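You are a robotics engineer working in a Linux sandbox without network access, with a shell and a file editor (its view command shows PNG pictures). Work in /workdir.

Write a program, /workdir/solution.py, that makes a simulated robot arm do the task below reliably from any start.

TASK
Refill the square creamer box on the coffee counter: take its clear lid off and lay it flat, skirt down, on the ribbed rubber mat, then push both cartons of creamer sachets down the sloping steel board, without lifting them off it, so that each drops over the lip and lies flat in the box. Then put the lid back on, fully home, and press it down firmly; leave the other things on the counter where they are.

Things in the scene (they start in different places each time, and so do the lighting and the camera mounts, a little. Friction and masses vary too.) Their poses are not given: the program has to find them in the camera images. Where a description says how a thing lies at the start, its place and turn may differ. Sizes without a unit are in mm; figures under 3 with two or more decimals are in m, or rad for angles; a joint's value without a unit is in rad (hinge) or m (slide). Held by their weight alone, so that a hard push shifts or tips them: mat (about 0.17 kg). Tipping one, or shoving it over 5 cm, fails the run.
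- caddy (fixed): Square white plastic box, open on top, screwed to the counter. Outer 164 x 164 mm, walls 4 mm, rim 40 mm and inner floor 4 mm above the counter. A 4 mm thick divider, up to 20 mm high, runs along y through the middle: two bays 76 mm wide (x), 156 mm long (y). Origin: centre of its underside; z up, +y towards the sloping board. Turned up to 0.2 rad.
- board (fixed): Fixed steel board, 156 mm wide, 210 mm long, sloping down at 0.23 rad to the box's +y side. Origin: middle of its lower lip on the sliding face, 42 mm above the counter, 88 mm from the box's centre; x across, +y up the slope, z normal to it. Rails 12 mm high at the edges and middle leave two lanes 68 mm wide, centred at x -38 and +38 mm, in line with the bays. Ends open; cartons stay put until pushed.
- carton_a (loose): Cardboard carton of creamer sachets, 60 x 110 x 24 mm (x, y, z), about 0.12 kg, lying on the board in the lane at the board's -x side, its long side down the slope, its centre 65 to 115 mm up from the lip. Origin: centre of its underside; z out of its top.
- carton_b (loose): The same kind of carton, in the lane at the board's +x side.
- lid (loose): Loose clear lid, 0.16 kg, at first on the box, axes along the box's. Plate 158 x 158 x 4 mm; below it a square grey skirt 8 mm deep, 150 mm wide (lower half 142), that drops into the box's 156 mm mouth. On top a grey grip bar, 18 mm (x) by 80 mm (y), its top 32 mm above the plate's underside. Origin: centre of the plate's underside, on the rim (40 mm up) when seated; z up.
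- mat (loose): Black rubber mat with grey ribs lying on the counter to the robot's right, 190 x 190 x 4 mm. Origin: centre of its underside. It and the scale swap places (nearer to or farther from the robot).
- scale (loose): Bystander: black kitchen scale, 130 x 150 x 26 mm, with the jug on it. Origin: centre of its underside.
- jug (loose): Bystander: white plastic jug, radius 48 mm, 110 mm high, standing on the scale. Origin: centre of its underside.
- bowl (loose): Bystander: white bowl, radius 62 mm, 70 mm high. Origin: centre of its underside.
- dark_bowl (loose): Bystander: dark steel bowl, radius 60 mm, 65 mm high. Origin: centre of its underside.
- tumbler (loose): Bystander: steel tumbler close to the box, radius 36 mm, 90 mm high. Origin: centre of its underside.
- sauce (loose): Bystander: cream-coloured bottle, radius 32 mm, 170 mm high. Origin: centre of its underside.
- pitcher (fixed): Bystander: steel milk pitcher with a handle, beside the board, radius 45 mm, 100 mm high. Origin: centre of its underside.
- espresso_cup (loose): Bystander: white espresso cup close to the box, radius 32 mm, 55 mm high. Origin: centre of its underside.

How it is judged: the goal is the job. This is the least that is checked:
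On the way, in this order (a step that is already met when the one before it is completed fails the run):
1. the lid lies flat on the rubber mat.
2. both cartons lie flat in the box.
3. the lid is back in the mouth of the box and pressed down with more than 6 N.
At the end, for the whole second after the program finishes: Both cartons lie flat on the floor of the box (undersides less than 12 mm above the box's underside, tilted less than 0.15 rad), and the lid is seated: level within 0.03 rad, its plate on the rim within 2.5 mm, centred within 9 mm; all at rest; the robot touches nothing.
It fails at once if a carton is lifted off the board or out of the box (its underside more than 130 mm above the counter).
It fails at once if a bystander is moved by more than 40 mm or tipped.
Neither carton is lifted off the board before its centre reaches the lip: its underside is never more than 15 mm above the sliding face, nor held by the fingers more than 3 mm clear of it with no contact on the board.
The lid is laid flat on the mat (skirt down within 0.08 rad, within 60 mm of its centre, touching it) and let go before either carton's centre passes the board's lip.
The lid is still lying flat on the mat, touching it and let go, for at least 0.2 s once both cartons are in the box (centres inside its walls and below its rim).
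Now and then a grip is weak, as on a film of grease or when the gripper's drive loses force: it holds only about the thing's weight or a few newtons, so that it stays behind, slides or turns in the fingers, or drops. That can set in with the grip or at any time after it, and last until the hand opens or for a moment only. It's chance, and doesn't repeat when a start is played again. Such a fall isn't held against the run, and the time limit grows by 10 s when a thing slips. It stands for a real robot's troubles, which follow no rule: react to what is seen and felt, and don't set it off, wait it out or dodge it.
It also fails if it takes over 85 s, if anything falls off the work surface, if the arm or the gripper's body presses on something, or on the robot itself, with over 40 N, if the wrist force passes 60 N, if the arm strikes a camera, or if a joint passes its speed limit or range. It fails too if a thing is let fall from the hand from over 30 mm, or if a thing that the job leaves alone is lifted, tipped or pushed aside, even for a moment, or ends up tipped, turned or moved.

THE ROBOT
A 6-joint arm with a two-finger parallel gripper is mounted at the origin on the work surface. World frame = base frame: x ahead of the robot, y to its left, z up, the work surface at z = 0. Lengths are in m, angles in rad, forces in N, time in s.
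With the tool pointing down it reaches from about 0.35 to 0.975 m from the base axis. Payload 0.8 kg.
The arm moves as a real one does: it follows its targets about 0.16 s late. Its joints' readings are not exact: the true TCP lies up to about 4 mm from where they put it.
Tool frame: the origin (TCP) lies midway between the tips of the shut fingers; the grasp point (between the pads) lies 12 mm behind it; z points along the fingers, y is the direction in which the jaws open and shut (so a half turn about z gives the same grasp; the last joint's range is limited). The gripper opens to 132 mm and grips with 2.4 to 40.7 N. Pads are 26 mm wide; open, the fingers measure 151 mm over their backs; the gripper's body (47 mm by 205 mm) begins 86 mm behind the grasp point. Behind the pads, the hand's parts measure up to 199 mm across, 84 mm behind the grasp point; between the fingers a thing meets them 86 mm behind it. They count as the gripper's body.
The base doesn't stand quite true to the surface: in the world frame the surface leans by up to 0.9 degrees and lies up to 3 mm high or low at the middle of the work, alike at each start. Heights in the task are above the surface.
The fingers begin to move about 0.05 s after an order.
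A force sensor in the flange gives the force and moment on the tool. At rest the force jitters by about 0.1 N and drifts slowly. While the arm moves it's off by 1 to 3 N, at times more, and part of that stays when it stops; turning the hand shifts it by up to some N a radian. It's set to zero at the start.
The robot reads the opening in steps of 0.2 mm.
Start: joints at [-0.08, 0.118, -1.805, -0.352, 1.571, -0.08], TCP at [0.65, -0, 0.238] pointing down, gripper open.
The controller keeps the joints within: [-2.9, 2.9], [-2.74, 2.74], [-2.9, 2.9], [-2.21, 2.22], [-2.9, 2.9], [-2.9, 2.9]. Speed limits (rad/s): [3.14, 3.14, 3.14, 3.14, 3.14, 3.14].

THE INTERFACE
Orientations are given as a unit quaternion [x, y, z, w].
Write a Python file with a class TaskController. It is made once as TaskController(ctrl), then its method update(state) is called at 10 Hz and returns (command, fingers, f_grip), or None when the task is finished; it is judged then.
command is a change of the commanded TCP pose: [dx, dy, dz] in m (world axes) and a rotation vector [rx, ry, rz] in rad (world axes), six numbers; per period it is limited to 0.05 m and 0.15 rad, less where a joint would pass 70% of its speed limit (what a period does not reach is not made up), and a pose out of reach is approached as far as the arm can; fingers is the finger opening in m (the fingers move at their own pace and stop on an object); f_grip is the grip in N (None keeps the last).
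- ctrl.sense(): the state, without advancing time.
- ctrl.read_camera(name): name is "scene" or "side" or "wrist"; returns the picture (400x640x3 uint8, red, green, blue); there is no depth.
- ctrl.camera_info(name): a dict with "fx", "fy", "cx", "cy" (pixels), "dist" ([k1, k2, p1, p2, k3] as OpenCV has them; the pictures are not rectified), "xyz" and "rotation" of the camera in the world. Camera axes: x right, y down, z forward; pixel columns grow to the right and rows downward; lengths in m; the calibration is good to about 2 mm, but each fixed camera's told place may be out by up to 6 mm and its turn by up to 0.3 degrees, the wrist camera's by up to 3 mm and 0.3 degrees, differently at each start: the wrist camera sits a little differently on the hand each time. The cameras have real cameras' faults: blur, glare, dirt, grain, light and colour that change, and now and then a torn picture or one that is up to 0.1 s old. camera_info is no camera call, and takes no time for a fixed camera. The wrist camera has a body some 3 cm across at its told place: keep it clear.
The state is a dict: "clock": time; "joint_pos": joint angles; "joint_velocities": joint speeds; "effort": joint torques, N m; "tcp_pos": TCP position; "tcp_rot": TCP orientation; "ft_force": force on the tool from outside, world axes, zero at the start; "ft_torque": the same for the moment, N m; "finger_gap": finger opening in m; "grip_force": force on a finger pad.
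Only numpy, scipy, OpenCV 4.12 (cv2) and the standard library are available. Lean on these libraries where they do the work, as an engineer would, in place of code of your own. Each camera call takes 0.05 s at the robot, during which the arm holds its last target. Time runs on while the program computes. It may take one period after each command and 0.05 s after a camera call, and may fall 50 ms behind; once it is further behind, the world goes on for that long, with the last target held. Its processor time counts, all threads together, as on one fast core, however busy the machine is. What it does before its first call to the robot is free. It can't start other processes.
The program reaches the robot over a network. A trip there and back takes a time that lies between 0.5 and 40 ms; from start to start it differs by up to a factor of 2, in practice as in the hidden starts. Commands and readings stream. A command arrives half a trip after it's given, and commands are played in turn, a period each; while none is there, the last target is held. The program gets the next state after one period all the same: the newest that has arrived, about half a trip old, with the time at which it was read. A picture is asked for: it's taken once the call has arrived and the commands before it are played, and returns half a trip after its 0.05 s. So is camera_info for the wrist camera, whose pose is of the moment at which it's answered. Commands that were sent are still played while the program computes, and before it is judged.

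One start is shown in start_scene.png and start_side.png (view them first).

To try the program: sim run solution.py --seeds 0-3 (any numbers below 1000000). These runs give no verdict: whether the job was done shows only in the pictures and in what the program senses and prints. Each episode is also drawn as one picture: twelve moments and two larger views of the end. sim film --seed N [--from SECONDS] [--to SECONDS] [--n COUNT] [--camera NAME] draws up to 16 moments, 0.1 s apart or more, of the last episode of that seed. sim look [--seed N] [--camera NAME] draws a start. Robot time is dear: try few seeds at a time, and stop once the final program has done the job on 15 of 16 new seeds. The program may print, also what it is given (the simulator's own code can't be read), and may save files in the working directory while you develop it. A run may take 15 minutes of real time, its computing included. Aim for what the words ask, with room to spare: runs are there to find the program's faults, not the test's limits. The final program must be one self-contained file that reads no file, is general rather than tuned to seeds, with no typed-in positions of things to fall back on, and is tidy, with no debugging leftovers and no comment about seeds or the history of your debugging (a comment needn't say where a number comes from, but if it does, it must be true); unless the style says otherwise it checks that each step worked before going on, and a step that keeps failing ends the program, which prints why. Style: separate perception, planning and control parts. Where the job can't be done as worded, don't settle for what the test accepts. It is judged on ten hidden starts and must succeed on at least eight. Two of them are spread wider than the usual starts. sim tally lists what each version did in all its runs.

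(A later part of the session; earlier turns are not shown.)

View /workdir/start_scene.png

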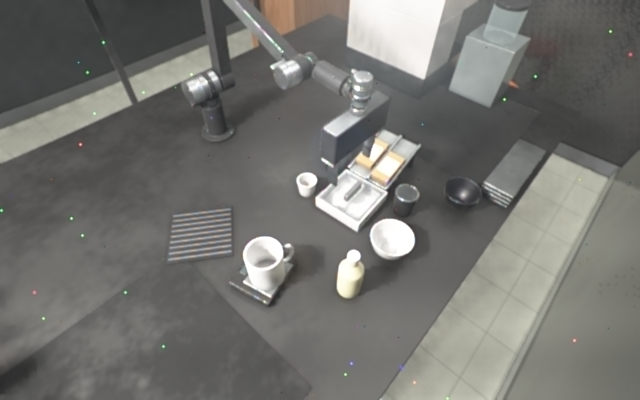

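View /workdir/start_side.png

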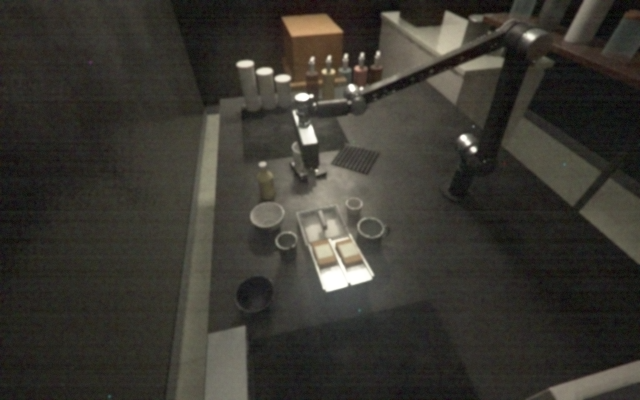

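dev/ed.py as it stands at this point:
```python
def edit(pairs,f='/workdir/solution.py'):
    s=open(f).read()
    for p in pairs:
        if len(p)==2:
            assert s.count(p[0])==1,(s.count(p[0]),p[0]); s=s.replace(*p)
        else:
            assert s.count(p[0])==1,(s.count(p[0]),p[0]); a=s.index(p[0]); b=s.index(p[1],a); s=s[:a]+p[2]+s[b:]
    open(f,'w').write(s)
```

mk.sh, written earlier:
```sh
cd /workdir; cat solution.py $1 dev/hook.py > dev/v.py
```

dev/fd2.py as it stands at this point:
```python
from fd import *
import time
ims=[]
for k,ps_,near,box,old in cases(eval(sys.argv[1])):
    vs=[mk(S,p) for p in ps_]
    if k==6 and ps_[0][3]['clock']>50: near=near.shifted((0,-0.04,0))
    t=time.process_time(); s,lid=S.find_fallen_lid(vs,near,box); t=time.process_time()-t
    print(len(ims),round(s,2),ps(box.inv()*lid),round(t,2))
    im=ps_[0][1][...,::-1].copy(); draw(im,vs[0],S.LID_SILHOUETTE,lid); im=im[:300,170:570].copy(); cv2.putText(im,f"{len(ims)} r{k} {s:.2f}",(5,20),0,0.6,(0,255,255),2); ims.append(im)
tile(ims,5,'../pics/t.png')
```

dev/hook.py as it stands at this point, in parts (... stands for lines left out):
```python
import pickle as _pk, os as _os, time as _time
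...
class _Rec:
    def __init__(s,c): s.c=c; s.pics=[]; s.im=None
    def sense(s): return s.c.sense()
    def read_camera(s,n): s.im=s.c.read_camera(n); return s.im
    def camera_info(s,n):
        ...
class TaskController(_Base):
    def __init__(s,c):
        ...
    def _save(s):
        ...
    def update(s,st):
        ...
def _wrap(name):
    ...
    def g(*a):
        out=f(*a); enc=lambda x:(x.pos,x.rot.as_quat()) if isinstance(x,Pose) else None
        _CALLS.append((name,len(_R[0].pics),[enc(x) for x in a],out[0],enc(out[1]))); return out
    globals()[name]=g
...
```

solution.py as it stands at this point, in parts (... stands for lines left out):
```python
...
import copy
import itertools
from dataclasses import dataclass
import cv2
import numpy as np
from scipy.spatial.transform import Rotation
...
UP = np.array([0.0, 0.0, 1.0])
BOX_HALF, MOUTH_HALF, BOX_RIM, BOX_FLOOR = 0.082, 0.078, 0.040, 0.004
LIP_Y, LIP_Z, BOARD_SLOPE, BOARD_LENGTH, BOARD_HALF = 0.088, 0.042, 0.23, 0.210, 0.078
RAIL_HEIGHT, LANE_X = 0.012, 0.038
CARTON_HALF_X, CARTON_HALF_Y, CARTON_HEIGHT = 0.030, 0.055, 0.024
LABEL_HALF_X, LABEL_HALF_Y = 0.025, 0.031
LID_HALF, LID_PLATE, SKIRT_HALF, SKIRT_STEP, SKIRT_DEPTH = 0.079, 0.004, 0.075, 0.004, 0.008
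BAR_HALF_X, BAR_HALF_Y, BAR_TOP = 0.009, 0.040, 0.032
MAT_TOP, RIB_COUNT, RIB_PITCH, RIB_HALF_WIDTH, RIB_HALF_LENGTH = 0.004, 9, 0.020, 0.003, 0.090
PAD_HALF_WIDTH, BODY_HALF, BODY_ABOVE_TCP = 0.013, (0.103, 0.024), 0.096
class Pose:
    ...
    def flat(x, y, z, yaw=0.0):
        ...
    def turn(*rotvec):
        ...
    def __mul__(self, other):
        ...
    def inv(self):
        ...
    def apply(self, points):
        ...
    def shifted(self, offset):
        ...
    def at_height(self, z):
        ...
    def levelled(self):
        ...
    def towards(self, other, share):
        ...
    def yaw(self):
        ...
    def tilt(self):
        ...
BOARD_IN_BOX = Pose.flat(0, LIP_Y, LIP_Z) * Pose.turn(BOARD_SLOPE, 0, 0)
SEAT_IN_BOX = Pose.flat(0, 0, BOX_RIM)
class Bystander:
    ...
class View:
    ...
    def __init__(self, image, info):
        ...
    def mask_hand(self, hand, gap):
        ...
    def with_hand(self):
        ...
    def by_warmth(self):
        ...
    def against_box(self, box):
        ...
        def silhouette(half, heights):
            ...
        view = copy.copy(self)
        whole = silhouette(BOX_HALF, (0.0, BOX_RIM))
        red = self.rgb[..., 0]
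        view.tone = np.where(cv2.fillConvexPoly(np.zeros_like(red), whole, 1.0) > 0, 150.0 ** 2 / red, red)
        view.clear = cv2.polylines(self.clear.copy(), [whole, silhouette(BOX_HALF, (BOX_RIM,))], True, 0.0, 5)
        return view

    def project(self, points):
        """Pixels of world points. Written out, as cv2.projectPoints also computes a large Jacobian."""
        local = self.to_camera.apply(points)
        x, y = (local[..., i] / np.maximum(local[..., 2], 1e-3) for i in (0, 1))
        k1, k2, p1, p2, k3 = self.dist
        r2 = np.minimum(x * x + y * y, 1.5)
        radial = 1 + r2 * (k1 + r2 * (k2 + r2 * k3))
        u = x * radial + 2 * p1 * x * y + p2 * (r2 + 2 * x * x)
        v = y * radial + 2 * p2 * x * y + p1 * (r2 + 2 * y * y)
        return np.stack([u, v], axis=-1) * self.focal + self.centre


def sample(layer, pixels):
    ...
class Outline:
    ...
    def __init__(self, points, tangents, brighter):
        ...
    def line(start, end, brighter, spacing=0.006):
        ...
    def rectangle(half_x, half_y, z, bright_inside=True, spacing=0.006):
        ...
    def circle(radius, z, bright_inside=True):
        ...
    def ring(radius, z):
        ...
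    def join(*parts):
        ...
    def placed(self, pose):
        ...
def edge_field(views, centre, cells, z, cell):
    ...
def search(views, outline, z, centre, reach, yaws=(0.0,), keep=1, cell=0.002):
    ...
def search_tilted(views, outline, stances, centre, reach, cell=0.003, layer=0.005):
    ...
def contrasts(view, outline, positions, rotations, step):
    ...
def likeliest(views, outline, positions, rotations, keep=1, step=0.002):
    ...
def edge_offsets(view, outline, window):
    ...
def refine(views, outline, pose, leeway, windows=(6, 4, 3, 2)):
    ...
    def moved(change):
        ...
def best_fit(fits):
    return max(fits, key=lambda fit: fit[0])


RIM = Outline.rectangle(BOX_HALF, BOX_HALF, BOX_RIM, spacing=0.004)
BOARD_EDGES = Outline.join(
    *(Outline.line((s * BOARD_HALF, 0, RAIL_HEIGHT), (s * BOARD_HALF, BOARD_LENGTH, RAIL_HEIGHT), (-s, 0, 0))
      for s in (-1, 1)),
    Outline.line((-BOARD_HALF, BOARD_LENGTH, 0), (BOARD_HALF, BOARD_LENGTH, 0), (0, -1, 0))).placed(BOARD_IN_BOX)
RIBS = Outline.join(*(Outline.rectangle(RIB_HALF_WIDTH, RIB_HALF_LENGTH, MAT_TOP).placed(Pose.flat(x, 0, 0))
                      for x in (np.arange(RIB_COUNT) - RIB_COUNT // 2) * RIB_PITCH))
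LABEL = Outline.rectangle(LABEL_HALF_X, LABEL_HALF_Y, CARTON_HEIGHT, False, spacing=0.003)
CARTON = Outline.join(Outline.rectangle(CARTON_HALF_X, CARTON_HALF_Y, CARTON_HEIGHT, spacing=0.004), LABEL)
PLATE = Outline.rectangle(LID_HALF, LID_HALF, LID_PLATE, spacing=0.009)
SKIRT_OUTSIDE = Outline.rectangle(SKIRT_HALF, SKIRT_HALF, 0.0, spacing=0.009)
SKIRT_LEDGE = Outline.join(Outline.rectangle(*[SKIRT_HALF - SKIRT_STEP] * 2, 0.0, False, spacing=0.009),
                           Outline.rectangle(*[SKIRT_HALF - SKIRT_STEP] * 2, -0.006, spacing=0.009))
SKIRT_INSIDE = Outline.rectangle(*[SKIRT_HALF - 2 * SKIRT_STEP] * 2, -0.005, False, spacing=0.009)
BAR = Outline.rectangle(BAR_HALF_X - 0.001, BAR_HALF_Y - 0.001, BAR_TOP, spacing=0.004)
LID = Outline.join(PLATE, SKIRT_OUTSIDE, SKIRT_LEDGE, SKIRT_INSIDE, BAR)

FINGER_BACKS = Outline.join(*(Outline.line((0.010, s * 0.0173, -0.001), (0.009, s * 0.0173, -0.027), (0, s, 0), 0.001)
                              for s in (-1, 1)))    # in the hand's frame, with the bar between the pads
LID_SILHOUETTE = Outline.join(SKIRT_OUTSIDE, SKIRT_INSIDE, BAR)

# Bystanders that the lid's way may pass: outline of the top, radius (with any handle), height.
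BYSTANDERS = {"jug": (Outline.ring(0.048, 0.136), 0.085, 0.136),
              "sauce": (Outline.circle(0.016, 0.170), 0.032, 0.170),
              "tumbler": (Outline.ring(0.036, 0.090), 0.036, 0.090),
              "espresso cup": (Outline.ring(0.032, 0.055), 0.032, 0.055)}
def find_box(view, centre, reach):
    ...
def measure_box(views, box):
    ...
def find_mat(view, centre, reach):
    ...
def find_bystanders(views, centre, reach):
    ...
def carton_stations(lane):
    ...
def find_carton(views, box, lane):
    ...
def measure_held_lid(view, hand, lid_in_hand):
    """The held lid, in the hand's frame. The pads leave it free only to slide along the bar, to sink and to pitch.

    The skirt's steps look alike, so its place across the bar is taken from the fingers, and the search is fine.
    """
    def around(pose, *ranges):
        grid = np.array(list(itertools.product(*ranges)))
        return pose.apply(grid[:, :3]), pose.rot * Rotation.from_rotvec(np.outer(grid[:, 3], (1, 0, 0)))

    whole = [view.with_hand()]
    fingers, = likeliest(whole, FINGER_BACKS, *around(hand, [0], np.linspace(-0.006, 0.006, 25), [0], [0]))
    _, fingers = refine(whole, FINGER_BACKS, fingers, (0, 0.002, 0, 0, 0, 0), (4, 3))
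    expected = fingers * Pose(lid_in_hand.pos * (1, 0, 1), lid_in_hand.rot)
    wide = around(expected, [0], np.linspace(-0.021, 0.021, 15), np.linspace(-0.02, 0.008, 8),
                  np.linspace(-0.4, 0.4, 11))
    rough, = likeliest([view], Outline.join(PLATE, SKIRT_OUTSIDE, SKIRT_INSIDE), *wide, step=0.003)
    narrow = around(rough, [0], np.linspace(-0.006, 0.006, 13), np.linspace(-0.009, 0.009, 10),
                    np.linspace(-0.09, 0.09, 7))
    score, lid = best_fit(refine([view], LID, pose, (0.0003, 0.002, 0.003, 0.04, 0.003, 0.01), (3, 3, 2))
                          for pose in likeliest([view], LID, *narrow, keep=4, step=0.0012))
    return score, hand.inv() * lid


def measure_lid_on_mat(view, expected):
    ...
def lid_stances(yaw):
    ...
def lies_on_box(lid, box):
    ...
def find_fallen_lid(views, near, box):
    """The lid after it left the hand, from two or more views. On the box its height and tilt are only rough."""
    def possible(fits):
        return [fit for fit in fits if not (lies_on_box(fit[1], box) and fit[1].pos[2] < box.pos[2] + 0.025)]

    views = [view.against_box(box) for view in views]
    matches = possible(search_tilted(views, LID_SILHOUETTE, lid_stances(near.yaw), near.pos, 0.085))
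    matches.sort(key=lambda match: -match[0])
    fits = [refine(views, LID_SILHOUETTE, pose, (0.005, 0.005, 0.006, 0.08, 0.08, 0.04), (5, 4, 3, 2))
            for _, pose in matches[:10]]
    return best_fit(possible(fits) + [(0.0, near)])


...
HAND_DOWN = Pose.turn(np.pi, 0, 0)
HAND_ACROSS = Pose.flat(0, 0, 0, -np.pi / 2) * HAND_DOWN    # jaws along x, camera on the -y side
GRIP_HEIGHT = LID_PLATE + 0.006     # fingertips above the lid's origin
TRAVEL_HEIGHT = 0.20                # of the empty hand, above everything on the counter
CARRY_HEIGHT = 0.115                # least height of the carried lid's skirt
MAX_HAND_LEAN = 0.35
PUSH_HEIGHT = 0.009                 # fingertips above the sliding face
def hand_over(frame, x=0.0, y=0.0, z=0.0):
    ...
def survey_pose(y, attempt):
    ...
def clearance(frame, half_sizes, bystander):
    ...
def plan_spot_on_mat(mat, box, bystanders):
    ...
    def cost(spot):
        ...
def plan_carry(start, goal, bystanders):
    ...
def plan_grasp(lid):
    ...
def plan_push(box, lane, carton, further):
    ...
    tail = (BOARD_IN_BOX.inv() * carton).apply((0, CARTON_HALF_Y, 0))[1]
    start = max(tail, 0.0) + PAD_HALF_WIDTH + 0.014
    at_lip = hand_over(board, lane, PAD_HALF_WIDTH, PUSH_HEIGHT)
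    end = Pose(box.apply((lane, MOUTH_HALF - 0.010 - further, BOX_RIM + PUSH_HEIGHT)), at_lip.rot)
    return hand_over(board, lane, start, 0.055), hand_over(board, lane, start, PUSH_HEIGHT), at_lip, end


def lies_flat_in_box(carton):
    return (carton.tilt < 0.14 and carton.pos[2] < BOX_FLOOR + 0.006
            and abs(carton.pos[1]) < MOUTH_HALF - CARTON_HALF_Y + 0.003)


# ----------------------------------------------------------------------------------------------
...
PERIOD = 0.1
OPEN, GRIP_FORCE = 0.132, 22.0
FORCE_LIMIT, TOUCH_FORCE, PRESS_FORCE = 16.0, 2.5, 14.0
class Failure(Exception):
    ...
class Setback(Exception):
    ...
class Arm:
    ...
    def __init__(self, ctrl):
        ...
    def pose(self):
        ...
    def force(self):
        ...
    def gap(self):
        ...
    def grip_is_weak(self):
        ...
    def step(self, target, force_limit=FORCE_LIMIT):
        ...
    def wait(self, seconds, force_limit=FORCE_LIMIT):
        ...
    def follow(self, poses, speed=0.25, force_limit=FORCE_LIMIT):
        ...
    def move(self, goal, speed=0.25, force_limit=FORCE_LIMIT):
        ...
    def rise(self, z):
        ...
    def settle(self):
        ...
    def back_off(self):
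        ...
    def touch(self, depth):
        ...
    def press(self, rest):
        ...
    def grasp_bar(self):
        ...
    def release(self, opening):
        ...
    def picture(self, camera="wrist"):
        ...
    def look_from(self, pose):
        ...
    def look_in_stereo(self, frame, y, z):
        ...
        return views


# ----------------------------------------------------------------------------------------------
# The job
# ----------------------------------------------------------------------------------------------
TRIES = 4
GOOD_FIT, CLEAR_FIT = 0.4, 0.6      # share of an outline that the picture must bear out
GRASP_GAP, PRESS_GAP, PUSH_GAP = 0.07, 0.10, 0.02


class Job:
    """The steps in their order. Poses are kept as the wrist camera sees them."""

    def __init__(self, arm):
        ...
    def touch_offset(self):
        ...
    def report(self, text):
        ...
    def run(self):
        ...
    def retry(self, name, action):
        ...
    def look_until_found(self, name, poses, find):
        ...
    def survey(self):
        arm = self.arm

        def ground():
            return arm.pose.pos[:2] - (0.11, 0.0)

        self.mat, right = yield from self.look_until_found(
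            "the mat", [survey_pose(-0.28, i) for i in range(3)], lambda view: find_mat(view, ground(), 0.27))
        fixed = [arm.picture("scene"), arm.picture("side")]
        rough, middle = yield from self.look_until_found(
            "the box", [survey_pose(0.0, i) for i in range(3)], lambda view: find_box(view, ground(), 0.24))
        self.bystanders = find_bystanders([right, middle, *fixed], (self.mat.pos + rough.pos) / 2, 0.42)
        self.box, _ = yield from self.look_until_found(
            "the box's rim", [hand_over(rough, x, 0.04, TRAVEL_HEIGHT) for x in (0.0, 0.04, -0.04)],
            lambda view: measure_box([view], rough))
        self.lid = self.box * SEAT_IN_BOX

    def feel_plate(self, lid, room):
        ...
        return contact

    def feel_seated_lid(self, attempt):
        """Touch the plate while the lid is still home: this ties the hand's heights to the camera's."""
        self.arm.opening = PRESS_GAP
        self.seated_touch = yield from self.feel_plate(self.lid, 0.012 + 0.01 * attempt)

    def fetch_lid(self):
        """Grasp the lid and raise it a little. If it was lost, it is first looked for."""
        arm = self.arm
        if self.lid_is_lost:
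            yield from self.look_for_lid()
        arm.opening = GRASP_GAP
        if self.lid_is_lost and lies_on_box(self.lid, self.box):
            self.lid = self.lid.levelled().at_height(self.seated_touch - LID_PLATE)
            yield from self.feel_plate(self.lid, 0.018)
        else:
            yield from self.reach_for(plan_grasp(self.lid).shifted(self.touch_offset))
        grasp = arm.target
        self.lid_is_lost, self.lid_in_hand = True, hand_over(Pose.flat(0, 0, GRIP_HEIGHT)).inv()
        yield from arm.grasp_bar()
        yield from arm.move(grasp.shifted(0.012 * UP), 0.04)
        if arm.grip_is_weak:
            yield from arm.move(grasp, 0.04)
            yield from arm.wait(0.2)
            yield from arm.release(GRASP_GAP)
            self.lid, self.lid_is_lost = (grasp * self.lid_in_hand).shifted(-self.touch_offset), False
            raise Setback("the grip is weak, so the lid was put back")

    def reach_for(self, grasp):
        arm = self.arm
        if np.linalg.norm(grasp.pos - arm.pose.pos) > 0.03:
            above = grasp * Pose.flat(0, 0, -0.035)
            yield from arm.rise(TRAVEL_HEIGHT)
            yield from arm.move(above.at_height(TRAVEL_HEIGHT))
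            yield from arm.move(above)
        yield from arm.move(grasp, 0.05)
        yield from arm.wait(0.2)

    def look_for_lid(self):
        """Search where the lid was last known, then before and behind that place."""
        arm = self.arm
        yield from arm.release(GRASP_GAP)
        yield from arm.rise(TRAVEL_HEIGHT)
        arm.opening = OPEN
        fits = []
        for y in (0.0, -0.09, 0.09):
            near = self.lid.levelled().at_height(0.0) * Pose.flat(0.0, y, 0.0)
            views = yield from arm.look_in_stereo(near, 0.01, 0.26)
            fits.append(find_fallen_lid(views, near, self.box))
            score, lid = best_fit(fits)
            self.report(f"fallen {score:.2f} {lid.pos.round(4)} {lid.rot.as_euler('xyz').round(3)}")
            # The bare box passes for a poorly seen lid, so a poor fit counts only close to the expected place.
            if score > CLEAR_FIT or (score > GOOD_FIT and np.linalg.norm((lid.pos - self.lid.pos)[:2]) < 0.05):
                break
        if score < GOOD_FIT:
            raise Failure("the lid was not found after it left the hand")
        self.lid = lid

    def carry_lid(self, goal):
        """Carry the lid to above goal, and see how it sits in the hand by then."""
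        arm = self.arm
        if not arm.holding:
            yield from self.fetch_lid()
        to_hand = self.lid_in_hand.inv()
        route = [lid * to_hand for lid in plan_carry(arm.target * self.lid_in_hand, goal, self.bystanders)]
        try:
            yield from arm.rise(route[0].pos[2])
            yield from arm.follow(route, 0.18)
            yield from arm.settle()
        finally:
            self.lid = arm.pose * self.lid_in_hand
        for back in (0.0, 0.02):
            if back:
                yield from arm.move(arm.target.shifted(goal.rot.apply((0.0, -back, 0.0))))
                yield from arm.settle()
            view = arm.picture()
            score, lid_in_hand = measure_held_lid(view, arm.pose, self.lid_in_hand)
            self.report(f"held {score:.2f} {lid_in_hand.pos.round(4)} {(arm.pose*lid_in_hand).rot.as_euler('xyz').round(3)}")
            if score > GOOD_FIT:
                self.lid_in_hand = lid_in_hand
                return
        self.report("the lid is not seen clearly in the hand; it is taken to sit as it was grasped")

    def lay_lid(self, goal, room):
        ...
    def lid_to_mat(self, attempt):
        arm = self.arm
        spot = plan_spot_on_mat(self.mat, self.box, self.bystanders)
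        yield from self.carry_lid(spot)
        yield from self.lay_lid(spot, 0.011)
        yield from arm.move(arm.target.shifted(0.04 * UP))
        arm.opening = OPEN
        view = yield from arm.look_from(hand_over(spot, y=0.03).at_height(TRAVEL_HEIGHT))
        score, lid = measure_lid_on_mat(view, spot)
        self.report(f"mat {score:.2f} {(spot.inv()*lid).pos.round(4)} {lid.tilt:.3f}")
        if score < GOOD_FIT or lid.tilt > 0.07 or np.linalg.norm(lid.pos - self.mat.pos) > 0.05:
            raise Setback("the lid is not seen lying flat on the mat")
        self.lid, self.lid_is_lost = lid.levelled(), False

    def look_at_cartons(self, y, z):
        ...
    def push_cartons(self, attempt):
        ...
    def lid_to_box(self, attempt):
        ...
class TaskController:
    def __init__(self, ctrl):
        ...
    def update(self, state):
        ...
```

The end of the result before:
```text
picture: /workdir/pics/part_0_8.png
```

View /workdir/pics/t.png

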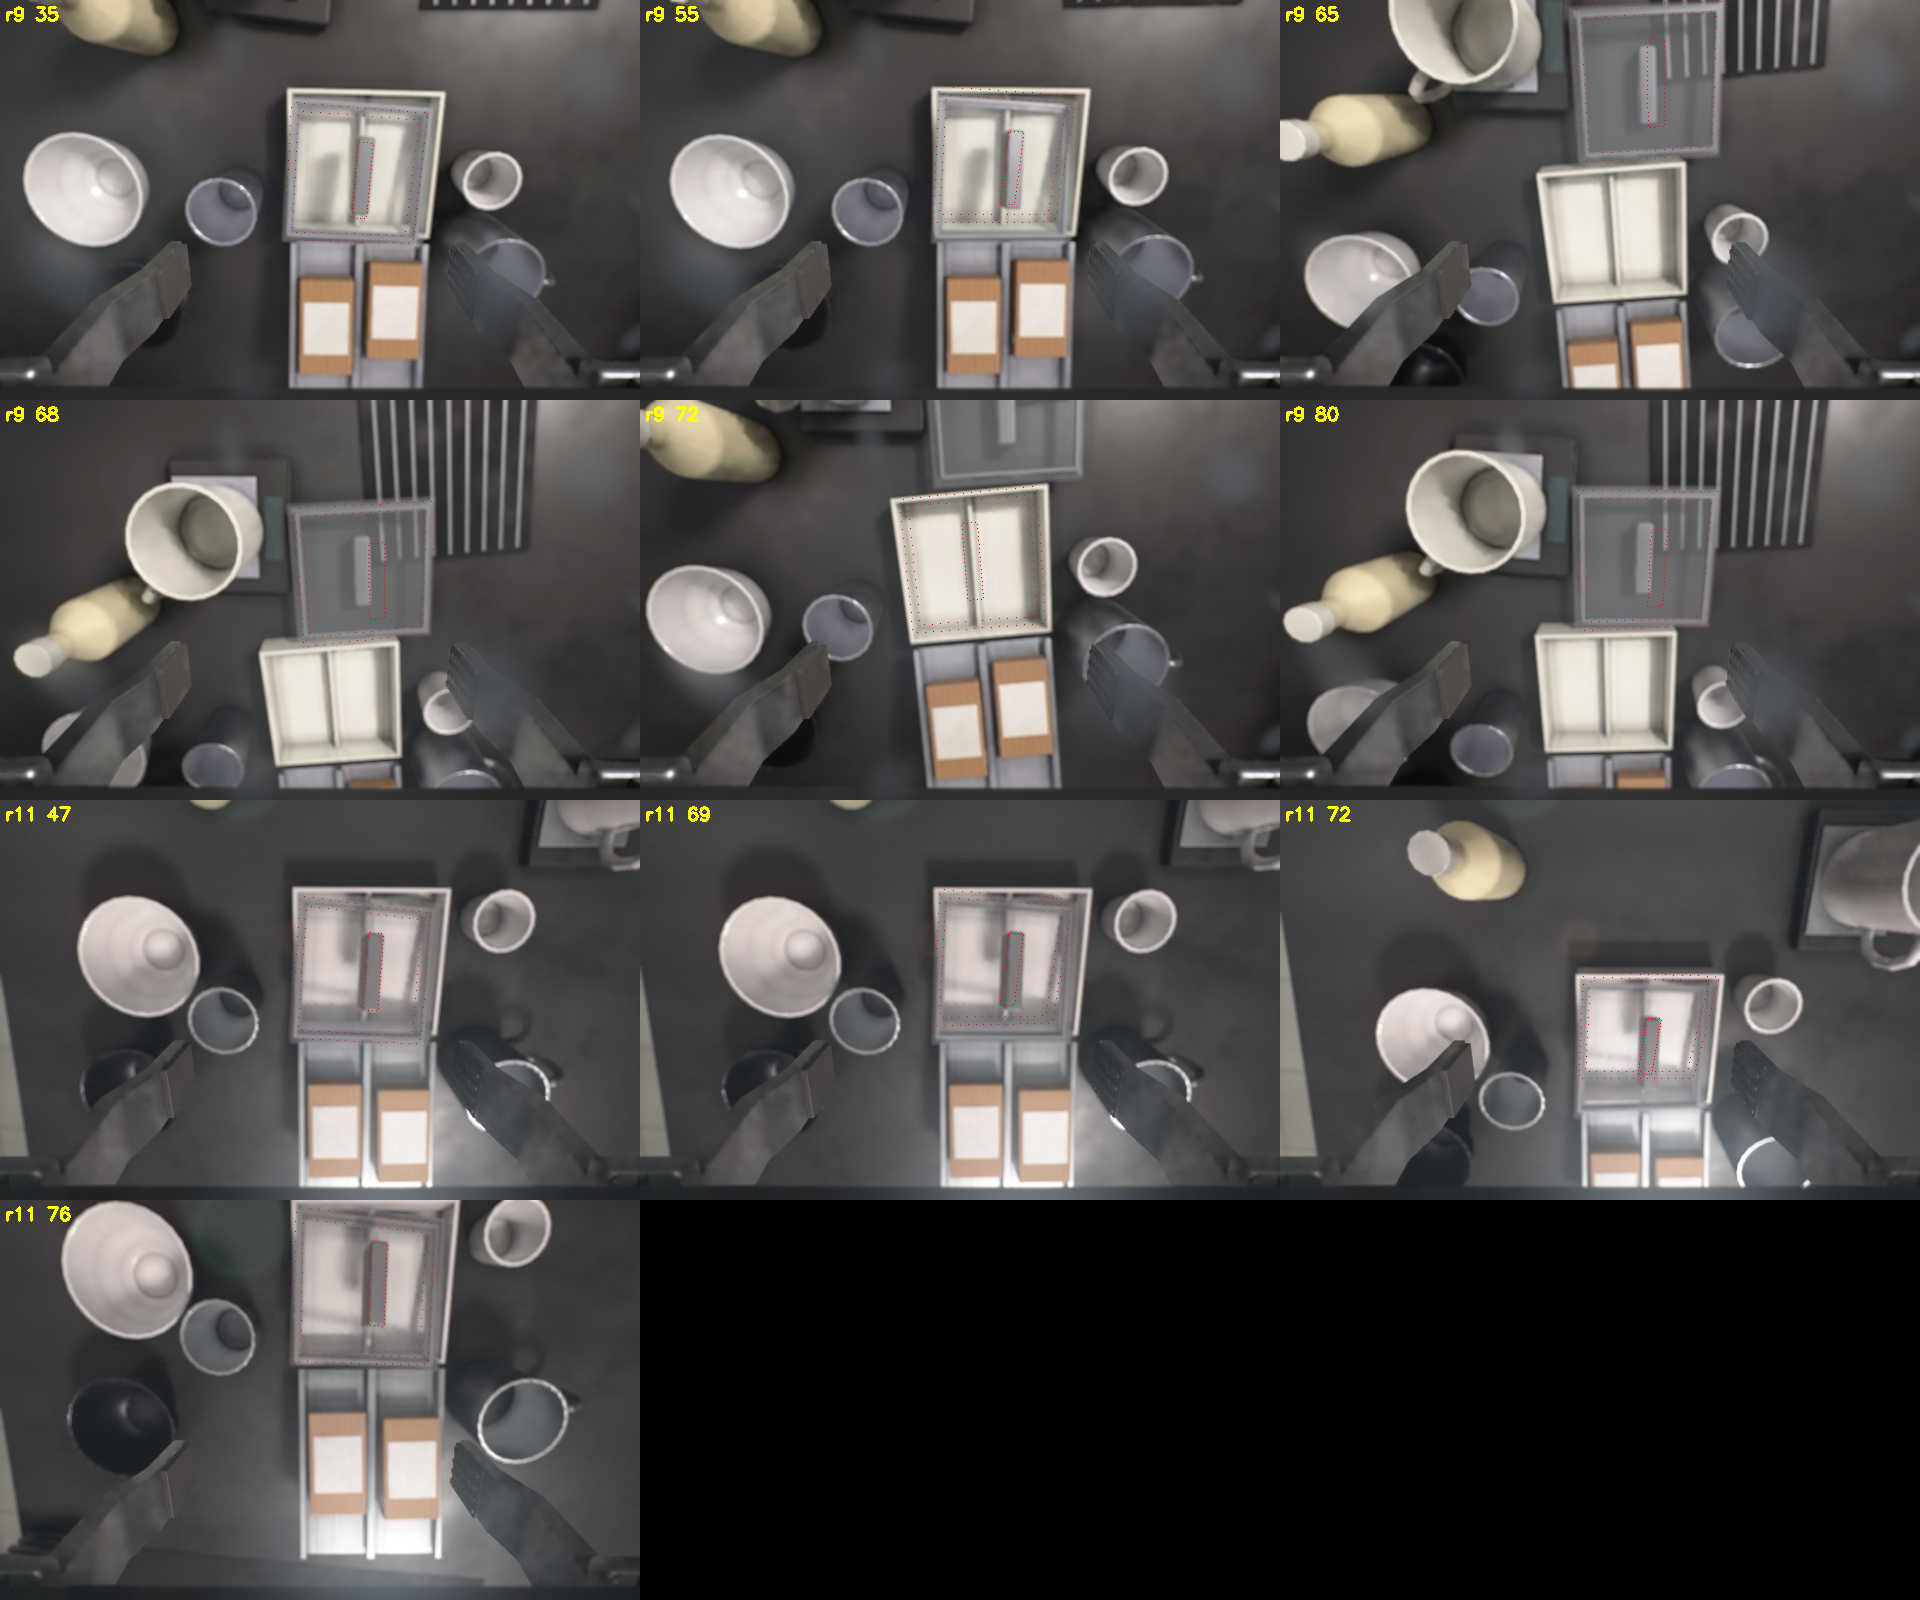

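```bash
cd /workdir/dev; python3 - <<'E'
from ed import edit
edit([
('LID_SILHOUETTE = Outline.join(SKIRT_OUTSIDE,','LID_SILHOUETTE = Outline.join(PLATE, SKIRT_OUTSIDE,'),
('matches[:10]','matches[:20]'),
('Outline.join(PLATE, SKIRT_OUTSIDE, SKIRT_INSIDE), *wide','Outline.join(PLATE, SKIRT_OUTSIDE, SKIRT_INSIDE),  *wide'),
('),  *wide','), *wide'),
])
E
sed -i 's/print(len(ims),round(s,2),ps(box.inv()\*lid),round(t,2))/print(len(ims),k,round(ps_[0][3]["clock"]),round(s,2),ps(box.inv()*lid),round(t,2))/; s/tile(ims,5/tile([cv2.resize(i,None,fx=.75,fy=.75) for i in ims],7/' fd2.py;  OMP_NUM_THREADS=1 python3 fd2.py 5,6,7,8,9,11
```

View /workdir/pics/t.png

```text
0 5 16 0.59 [ 4.8 -0.8 32. ] [-0.026 -0.057  0.004] 0.44
1 5 24 0.57 [ 7.7 -0.1 34.3] [-0.02  -0.082  0.003] 0.43
2 5 31 0.48 [ 8.7  2.9 36.4] [ 0.047 -0.035 -0.003] 0.43
3 5 41 0.67 [ -86.1 -225.7   12.5] [-0.025  0.007  0.07 ] 0.42
4 5 51 0.63 [  3.1 -25.2  40.9] [-0.071 -0.003 -0.005] 0.43
5 5 59 0.54 [ -4.5 -17.6  42.8] [-0.072  0.007 -0.053] 0.43
6 5 69 0.7 [ -24.3 -137.9   25.7] [ 0.291 -0.013 -0.128] 0.42
7 5 77 0.66 [ -28.8 -138.1   25.5] [ 0.28  -0.014 -0.154] 0.42
8 6 17 0.65 [   9.7 -133.8   30.7] [ 0.25  -0.044  0.153] 0.43
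9 6 26 0.46 [ 11.4 -29.9  33.2] [-0.234 -0.114  0.092] 0.43
10 6 35 0.78 [   8.2 -169.    10.1] [-0.012 -0.009  0.109] 0.43
11 6 45 0.59 [ 11.8 -98.5  38.2] [ 0.425 -0.008 -0.   ] 0.44
12 6 53 0.63 [ 11.5 -99.   38.2] [ 0.445 -0.008 -0.004] 0.43
13 6 61 0.62 [ 11.4 -99.8  37.5] [ 0.438 -0.011 -0.005] 0.42
14 6 68 0.68 [ 11.5 -99.6  37.8] [ 0.427 -0.01  -0.006] 0.43
15 6 76 0.67 [ 11.5 -99.3  37.3] [ 0.426 -0.011 -0.004] 0.43
16 7 52 0.51 [ 1.3 -1.9 34.9] [-0.036 -0.082 -0.023] 0.43
17 7 59 0.55 [-0.2 -1.9 34.1] [-0.044  0.05   0.006] 0.43
18 7 67 0.54 [-0.  -1.6 33.6] [-0.036  0.05   0.004] 0.42
19 7 74 0.56 [ 0.1 -0.9 34. ] [-0.041  0.054  0.003] 0.42
20 7 81 0.56 [ 0.6 -0.9 35. ] [-0.043  0.052  0.003] 0.42
21 8 50 0.51 [-1.5 -2.8 38.6] [-0.08   0.005 -0.066] 0.42
22 8 59 0.47 [ 4.1 -2.7 34. ] [-0.057 -0.038 -0.003] 0.42
23 8 67 0.43 [ 3.5  1.6 32.6] [-0.191 -0.005 -0.004] 0.42
24 8 74 0.44 [ 5.2 -0.1 33.3] [ 0.068 -0.055 -0.014] 0.42
25 8 82 0.45 [ 2.7  3.7 33. ] [-0.054  0.033  0.012] 0.43
26 9 17 0.77 [ -98.9 -182.4   10. ] [-0.011  0.003  0.045] 0.43
27 9 26 0.81 [ -73.4 -126.4   31.7] [ 0.202 -0.096  0.1  ] 0.43
28 9 35 0.43 [ 6.3 -4.  35.1] [ 0.094 -0.105 -0.055] 0.43
29 9 45 0.8 [ -56.1 -136.1   29.9] [ 0.245 -0.043  0.016] 0.43
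30 9 55 0.45 [12.8  9.5 37.7] [ 0.339 -0.039 -0.049] 0.42
31 9 65 0.5 [ -44.7 -166.4   36.2] [-0.012  0.119 -0.037] 0.42
32 9 68 0.52 [ -43.8 -165.1   31.5] [ 0.069  0.089 -0.017] 0.42
33 9 72 0.34 [ 1.8 -8.4 33.3] [0.269 0.038 0.006] 0.42
34 9 80 0.51 [ -44.1 -165.4   36.2] [-0.007  0.124 -0.031] 0.41
35 11 17 0.76 [   2.8 -225.1    9.4] [-0.022 -0.005  0.071] 0.42
36 11 27 0.68 [ 18.3 -41.8  44.7] [ 0.086  0.064 -0.01 ] 0.41
37 11 37 0.67 [   1.6 -143.2   27.1] [ 0.254  0.021 -0.109] 0.41
38 11 47 0.36 [ 6.5 -9.4 31.4] [ 0.06  -0.198 -0.079] 0.41
39 11 57 0.74 [  -2.3 -171.9    6.7] [-0.002 -0.009 -0.162] 0.42
40 11 69 0.36 [ 9.  -1.4 30.2] [-0.038 -0.257 -0.073] 0.43
41 11 72 0.32 [ 7.8 -5.3 26.4] [-0.122 -0.213 -0.069] 0.42
42 11 76 0.27 [  5.7 165.3  34.6] [ 0.073 -0.055 -0.011] 0.41
43 11 86 0.66 [  13.2 -123.8   29.9] [ 0.343 -0.007 -0.001] 0.42
```

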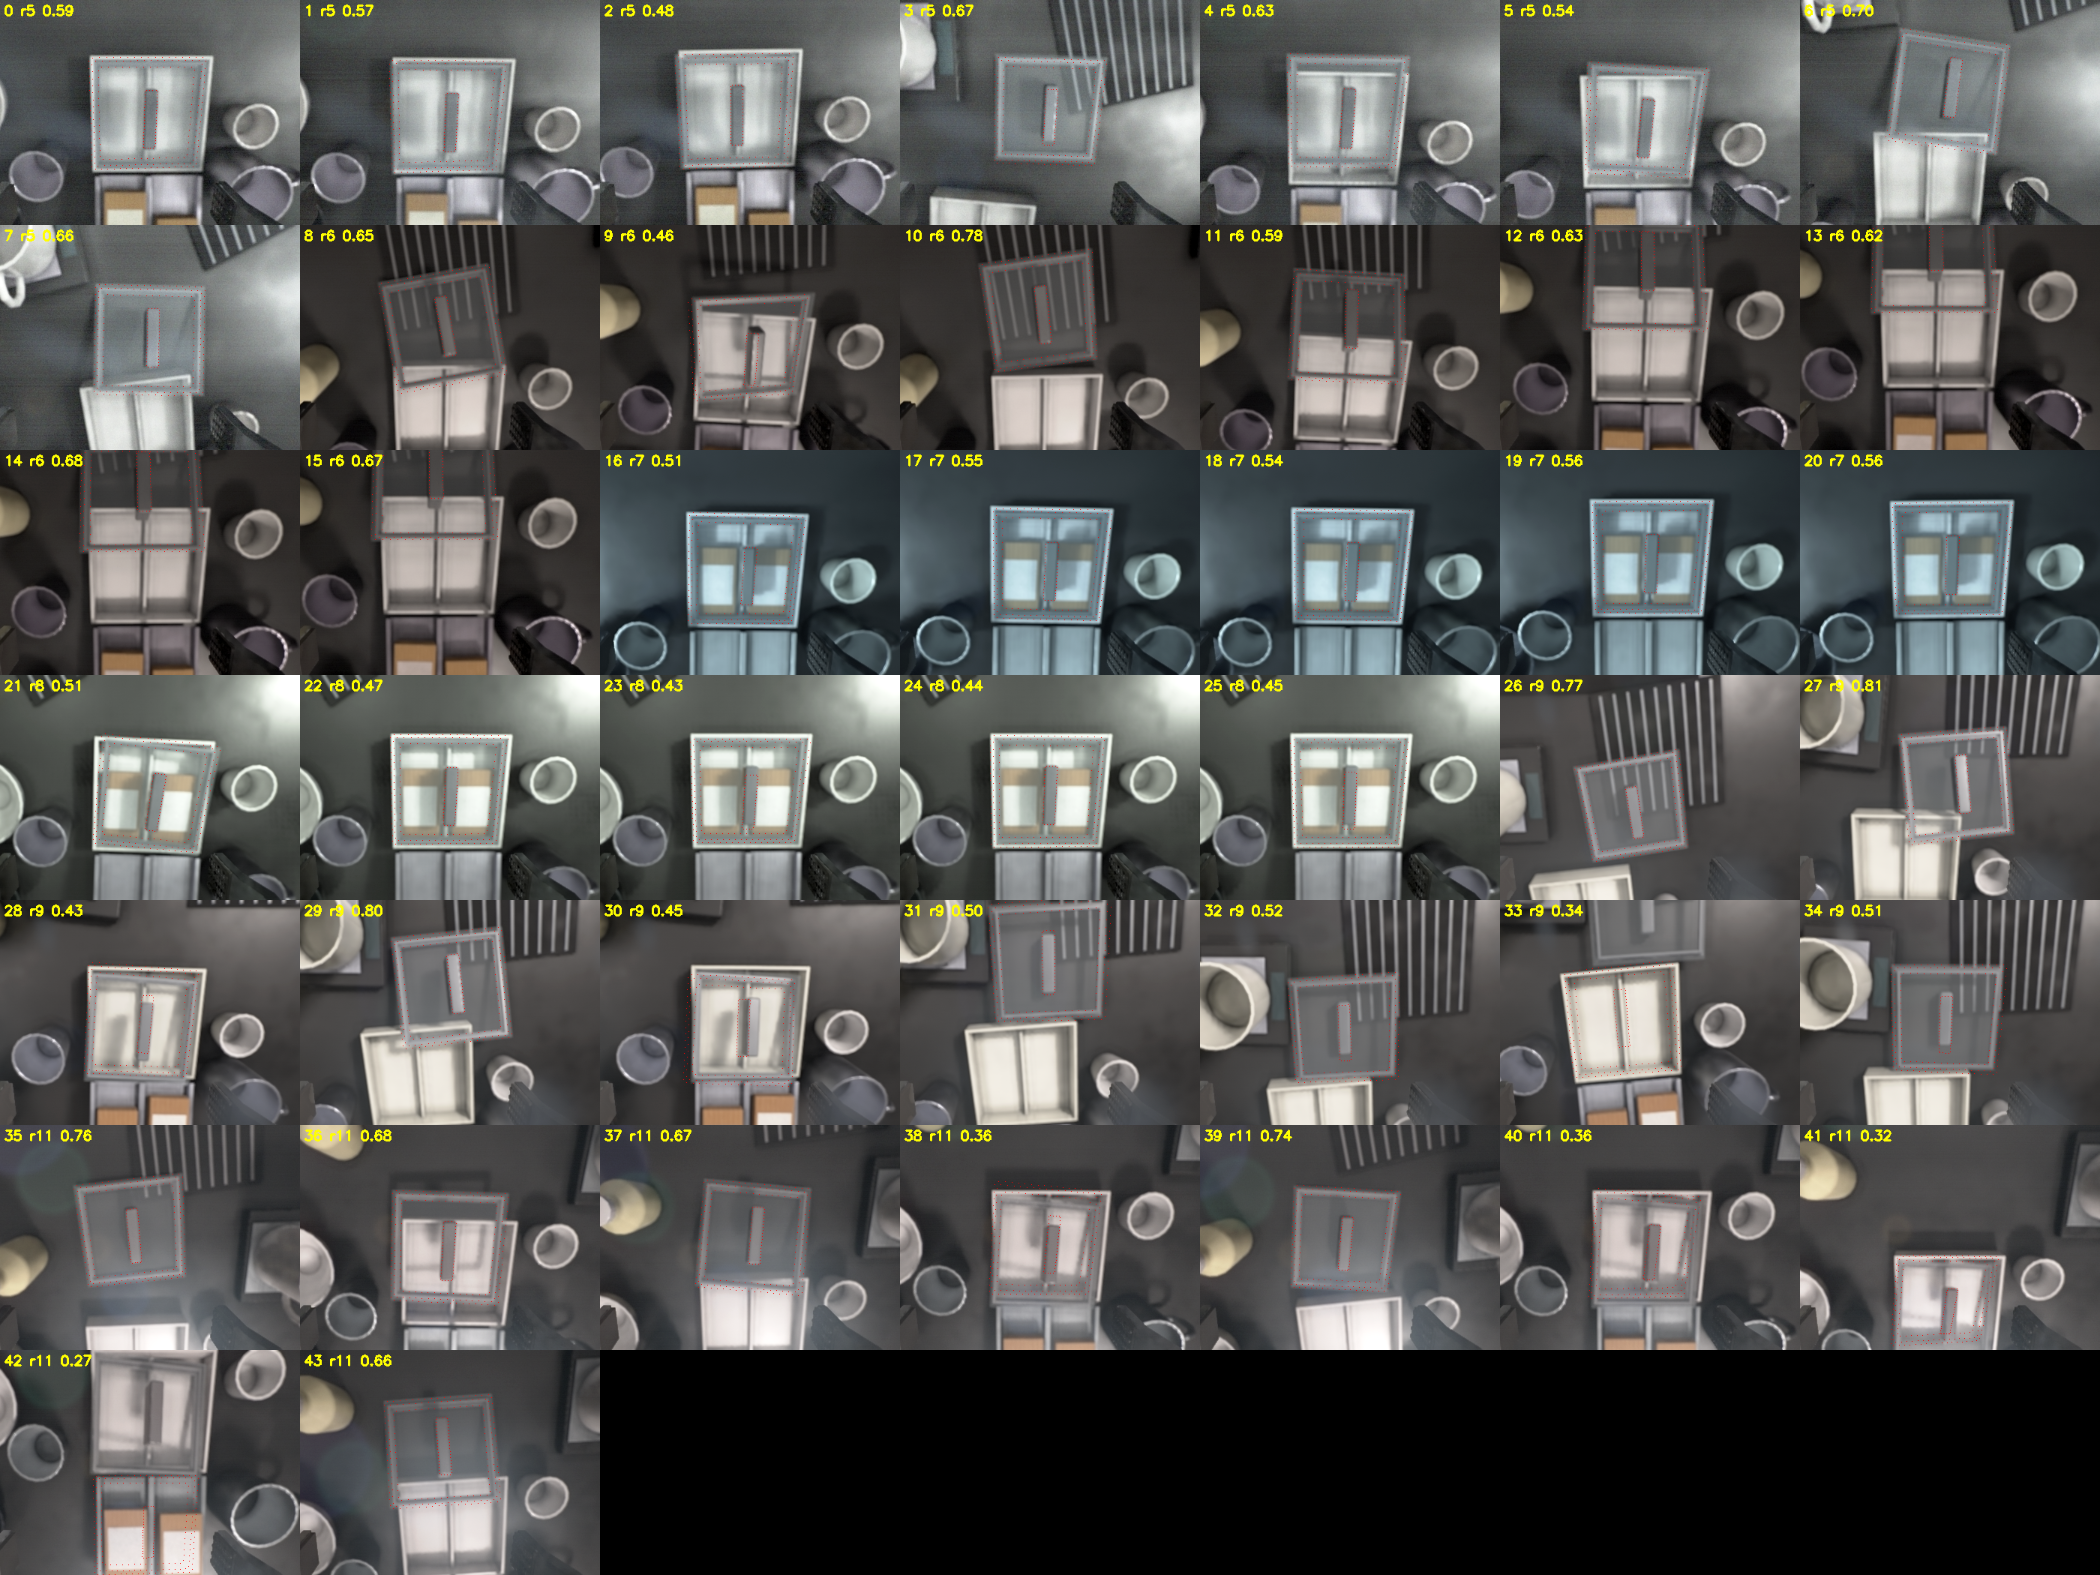

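View /workdir/pics/part_0_8.png

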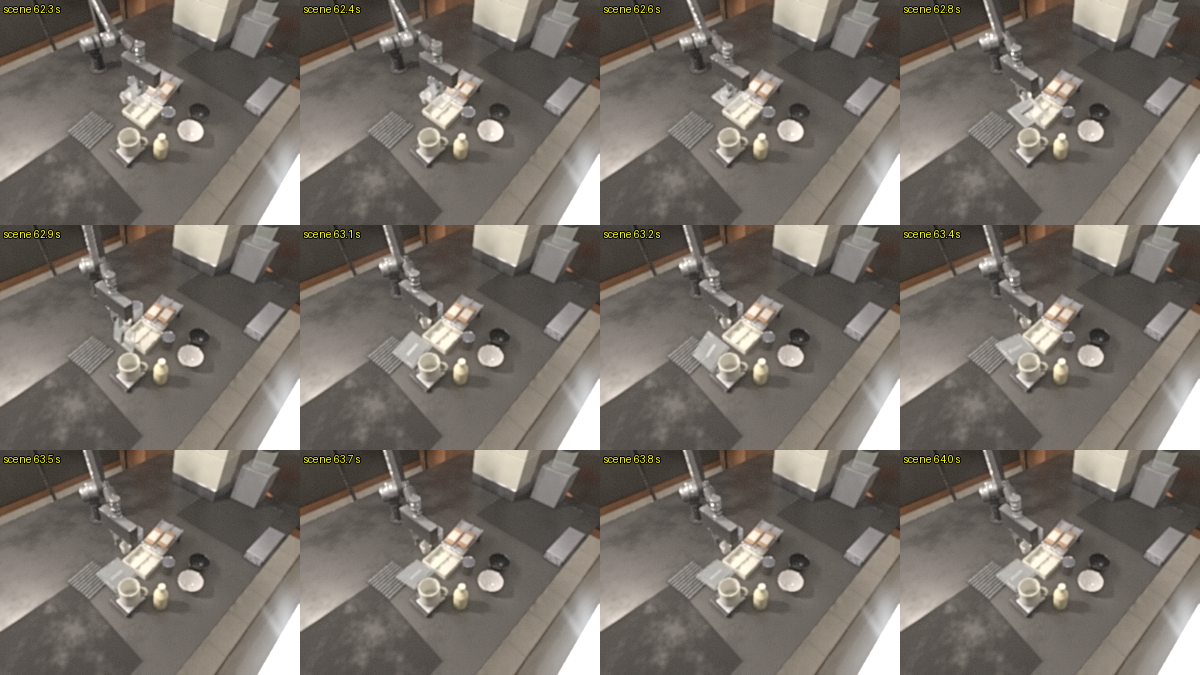

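```bash
cd /workdir/dev; python3 - <<'E'
from ed import edit
import re
edit([
('LID_SILHOUETTE = Outline.join(PLATE, SKIRT_OUTSIDE,','LID_SILHOUETTE = Outline.join(SKIRT_OUTSIDE,'),
('matches[:20]','matches[:12]'),
('arm.follow(route, 0.18)','arm.follow(route, 0.15)'),
('GOOD_FIT, CLEAR_FIT = 0.4, 0.6      # share','POOR_FIT, GOOD_FIT, CLEAR_FIT = 0.3, 0.4, 0.6   # share'),
('score > GOOD_FIT and np.linalg.norm((lid.pos - self.lid.pos)[:2]) < 0.05','score > POOR_FIT and np.linalg.norm((lid.pos - self.lid.pos)[:2]) < 0.06'),
('''        if score < GOOD_FIT:
            raise Failure("the lid was not found after it left the hand")
        self.lid = lid
''','''        if score < POOR_FIT:
            raise Failure("the lid was not found after it left the hand")
        if lies_on_box(lid, self.box):
            lid = lid.levelled().at_height(self.box.pos[2] + BOX_RIM)
        self.lid, self.lid_is_lost = lid, False
'''),
('    def fetch_lid(','        yield from arm.grasp_bar()','''    def fetch_lid(self):
        """Grasp the lid and raise it a little. If it was lost, it is first looked for."""
        arm = self.arm
        if self.lid_is_lost:
            yield from self.look_for_lid()
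        self.lid_is_lost, self.lid_in_hand = True, hand_over(Pose.flat(0, 0, GRIP_HEIGHT)).inv()
        yield from self.reach_for_bar()
        grasp = arm.target
'''),
('    def reach_for(self','    def look_for_lid','''    def reach_for_bar(self):
        """Put the open fingers round the bar. A lid that fell on the box is felt for, as its height is unsure."""
        arm = self.arm
        arm.opening = GRASP_GAP
        grasp = plan_grasp(self.lid).shifted(self.touch_offset)
        if np.linalg.norm(grasp.pos - arm.pose.pos) > 0.03:
            yield from arm.rise(TRAVEL_HEIGHT)
            if lies_on_box(self.lid, self.box):
                yield from self.feel_plate(self.lid.shifted(self.touch_offset), 0.018)
                return
            above = grasp * Pose.flat(0, 0, -0.035)
            yield from arm.move(above.at_height(TRAVEL_HEIGHT))
            yield from arm.move(above)
        yield from arm.move(grasp, 0.05)
        yield from arm.wait(0.2)

'''),
('''        spot = plan_spot_on_mat(self.mat, self.box, self.bystanders)
''','''        if self.lid_is_lost and not arm.holding:
            yield from self.look_for_lid()
            if lies_flat_on_mat(self.lid, self.mat):
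                return
        spot = plan_spot_on_mat(self.mat, self.box, self.bystanders)
'''),
('score < GOOD_FIT or lid.tilt > 0.07 or np.linalg.norm(lid.pos - self.mat.pos) > 0.05','score < GOOD_FIT or not lies_flat_on_mat(lid, self.mat)'),
('def lies_flat_in_box','''def lies_flat_on_mat(lid, mat):
    offset = lid.pos - mat.pos
    return lid.tilt < 0.05 and np.linalg.norm(offset[:2]) < 0.04 and abs(offset[2] - MAT_TOP - SKIRT_DEPTH) < 0.008


def lies_flat_in_box'''),
('''        fixed = [arm.picture("scene")''','''        if not right.shows(MAT_SURROUND.placed(self.mat).points):   # with ribs out of sight it may be found a rib off
            closer = self.mat.levelled().at_height(0.0).pos + (0.06, 0.0, 0.33)
            self.mat, _ = yield from self.look_until_found(
                "the mat", [HAND_DOWN.shifted(closer)], lambda view: find_mat(view, self.mat.pos, 0.08))
        fixed = [arm.picture("scene")'''),
('self.mat.levelled().at_height(0.0).pos + (0.06','self.mat.pos + (0.06'),
('LABEL = Outline','MAT_SURROUND = Outline.rectangle(0.11, 0.11, 0.0)\nLABEL = Outline'),
('    def project(self, points):','''    def shows(self, points):
        """Whether nearly all of these world points are in sight."""
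        return sample(self.clear, self.project(points)[None]).mean() > 0.9

    def project(self, points):'''),
])
s=open('/workdir/solution.py').read()
s=''.join(l for l in s.splitlines(True) if not re.search(r'self\.report\(f"(fallen|held|mat|carton|box) ',l))
open('/workdir/solution.py','w').write(s)
h=open('hook.py').read()
h=h.replace("enc(out[1]))); return out","enc(out[1])))\n        print('      ',name,round(float(out[0]),2),(out[1].pos*1000).round(1).tolist(),out[1].rot.as_euler('xyz').round(3).tolist()); return out")
open('hook.py','w').write(h)
E
cat > f1.py <<'E'

class Job(Job):
    n=0
    def lay_lid(self, goal, room):
        if room>0.012 and self.n==0:
            self.n=1; goal=goal*Pose.flat(*OFF,0)
        yield from super().lay_lid(goal,room)
E
cat > f2.py <<'E'

_pp=plan_push; _n=[0]
def plan_push(box,lane,carton,further):
    a,b,c,d=_pp(box,lane,carton,further); _n[0]+=1
    if _n[0]==1: d=c.shifted(box.rot.apply((0,-0.004,0)))
    return a,b,c,d
E
cd ..; (echo "OFF=(0,0.005)"; cat dev/f1.py) > dev/f.py; sh dev/mk.sh dev/f.py; sim run dev/v.py --seeds 14;  (echo "OFF=(-0.009,0)"; cat dev/f1.py) > dev/f.py; sh dev/mk.sh dev/f.py; sim run dev/v.py --seeds 15; sh dev/mk.sh dev/f2.py; sim run dev/v.py --seeds 16
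```

```text
seed 14: ran (76.71 s, 1.15 s of it while the program computed)
  peaks (forces smoothed over 0.04 s; joint_speed as a share of its limit): {'wrist_N': 14.93, 'joint_speed': 0.41}
  printed:
           find_mat 0.99 [348.0, -376.3, -2.9] [0.0, 0.0, 0.061]
           find_mat 1.0 [348.4, -375.3, -0.5] [0.0, 0.0, 0.06]
           measure_box 1.0 [646.5, -85.2, 1.5] [0.0, 0.0, 0.144]
     13.4 s: feeling the lid: worked
           measure_held_lid 0.66 [-0.5, 0.7, 8.0] [3.132, 0.0, -1.569]
           measure_lid_on_mat 0.7 [350.1, -375.5, 12.7] [-0.003, 0.005, 0.241]
     24.3 s: laying the lid on the mat: worked
           find_carton 0.97 [-36.3, 187.8, 59.9] [0.208, -0.01, -0.003]
           find_carton 0.98 [37.4, 182.7, 60.2] [0.197, -0.018, -0.021]
           find_carton 0.97 [-37.3, 20.0, 1.0] [-0.039, 0.033, -0.0]
           find_carton 0.97 [38.0, 19.2, 1.7] [-0.053, -0.027, -0.007]
           measure_box 1.0 [646.6, -85.2, -0.8] [0.0, 0.0, 0.143]
     45.7 s: pushing the cartons in: worked
           measure_held_lid 0.7 [-1.5, 0.7, 9.6] [-3.14, 0.0, -1.57]
     62.3 s: pressed with 12 N, plate +1.9 mm from its first height
     62.8 s: putting the lid back: the lid is not fully home
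           measure_held_lid 0.71 [-7.2, 0.8, 10.0] [-3.118, 0.0, -1.57]
     73.4 s: pressed with 12 N, plate -0.1 mm from its first height
     75.4 s: putting the lid back: worked
     75.4 s: done
    saved run 16
seed 14 drawn, picture: /workdir/pics/film_25_14.png
1 run
seed 15: ran (75.86 s, 1.25 s of it while the program computed)
  peaks (forces smoothed over 0.04 s; joint_speed as a share of its limit): {'wrist_N': 32.63, 'joint_speed': 0.43}
  printed:
           find_mat 0.99 [360.8, -287.1, 1.6] [0.0, 0.0, -0.217]
           find_mat 0.99 [361.2, -286.6, 1.4] [0.0, 0.0, -0.218]
           measure_box 1.0 [473.6, -26.6, 2.1] [0.0, 0.0, -0.183]
     13.4 s: feeling the lid: worked
           measure_held_lid 0.69 [0.9, -2.8, 6.8] [-3.137, -0.0, -1.569]
           measure_lid_on_mat 0.68 [362.6, -287.1, 13.5] [0.004, 0.007, -0.035]
     23.2 s: laying the lid on the mat: worked
           find_carton 0.98 [-36.9, 197.5, 63.8] [0.202, -0.016, 0.021]
           find_carton 0.96 [39.0, 163.7, 54.6] [0.212, -0.051, 0.014]
           find_carton 0.98 [-37.5, 19.0, 1.6] [-0.062, 0.022, 0.002]
           find_carton 0.93 [39.4, 18.7, 1.1] [-0.083, -0.061, -0.01]
           measure_box 1.0 [473.9, -26.6, -0.2] [0.0, 0.0, -0.185]
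     43.8 s: pushing the cartons in: worked
           measure_held_lid 0.66 [-0.8, -2.9, 8.3] [-3.14, 0.001, -1.571]
     57.3 s: pressed with 12 N, plate +3.6 mm from its first height
     57.8 s: putting the lid back: the lid is not fully home
           measure_held_lid 0.65 [0.6, -2.9, 9.7] [3.136, 0.0, -1.566]
     63.9 s: putting the lid back: the hand met something with 34 N
           measure_held_lid 0.67 [-4.9, -2.0, 14.2] [-3.1, -0.001, -1.569]
     72.5 s: pressed with 13 N, plate -0.1 mm from its first height
     74.5 s: putting the lid back: worked
     74.5 s: done
    saved run 17
seed 15 drawn, picture: /workdir/pics/film_26_15.png
1 run
seed 16: stopped at 28.57 s: the program stopped with an error, or used up its computing time (28.57 s, 0.72 s of it while the program computed)
  peaks (forces smoothed over 0.04 s; joint_speed as a share of its limit): {'wrist_N': 12.86, 'joint_speed': 0.47}
  printed:
    Traceback (most recent call last):
      File "/workdir/dev/v.py", line 1007, in update
        try: out=super().update(st)
                 ~~~~~~~~~~~~~~^^^^
      File "/workdir/dev/v.py", line 983, in update
        return next(self.commands, None)
      File "/workdir/dev/v.py", line 753, in run
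        yield from self.retry("pushing the cartons in", self.push_cartons)
      File "/workdir/dev/v.py", line 764, in retry
        yield from action(attempt)
      File "/workdir/dev/v.py", line 941, in push_cartons
        above, behind, at_lip, end = plan_push(self.box.shifted(self.touch_offset), lane, carton, 0.008 * attempt)
                                     ~~~~~~~~~^^^^^^^^^^^^^^^^^^^^^^^^^^^^^^^^^^^^^^^^^^^^^^^^^^^^^^^^^^^^^^^^^^^^
      File "/workdir/dev/v.py", line 987, in plan_push
        a,b,c,d=_pp(box,lane,carton,further); _n[0]+=1
                                              ^^^^^^^^
    TypeError: can only concatenate str (not "int") to str
           find_mat 0.99 [336.6, -365.7, 0.3] [0.0, 0.0, -0.064]
           find_mat 0.99 [337.2, -364.4, 0.9] [0.0, 0.0, -0.063]
           measure_box 1.0 [534.6, 70.8, 1.1] [0.0, 0.0, -0.062]
     13.6 s: feeling the lid: worked
           measure_held_lid 0.82 [0.4, -0.1, 6.5] [3.14, 0.001, -1.569]
           measure_lid_on_mat 0.64 [338.6, -366.1, 13.6] [-0.004, -0.007, 0.115]
     24.4 s: laying the lid on the mat: worked
           find_carton 0.97 [-39.8, 186.1, 60.8] [0.226, -0.001, 0.027]
           find_carton 0.97 [39.1, 160.3, 54.3] [0.212, 0.015, -0.011]
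    saved run 18
seed 16 drawn, picture: /workdir/pics/film_27_16.png
1 run
```

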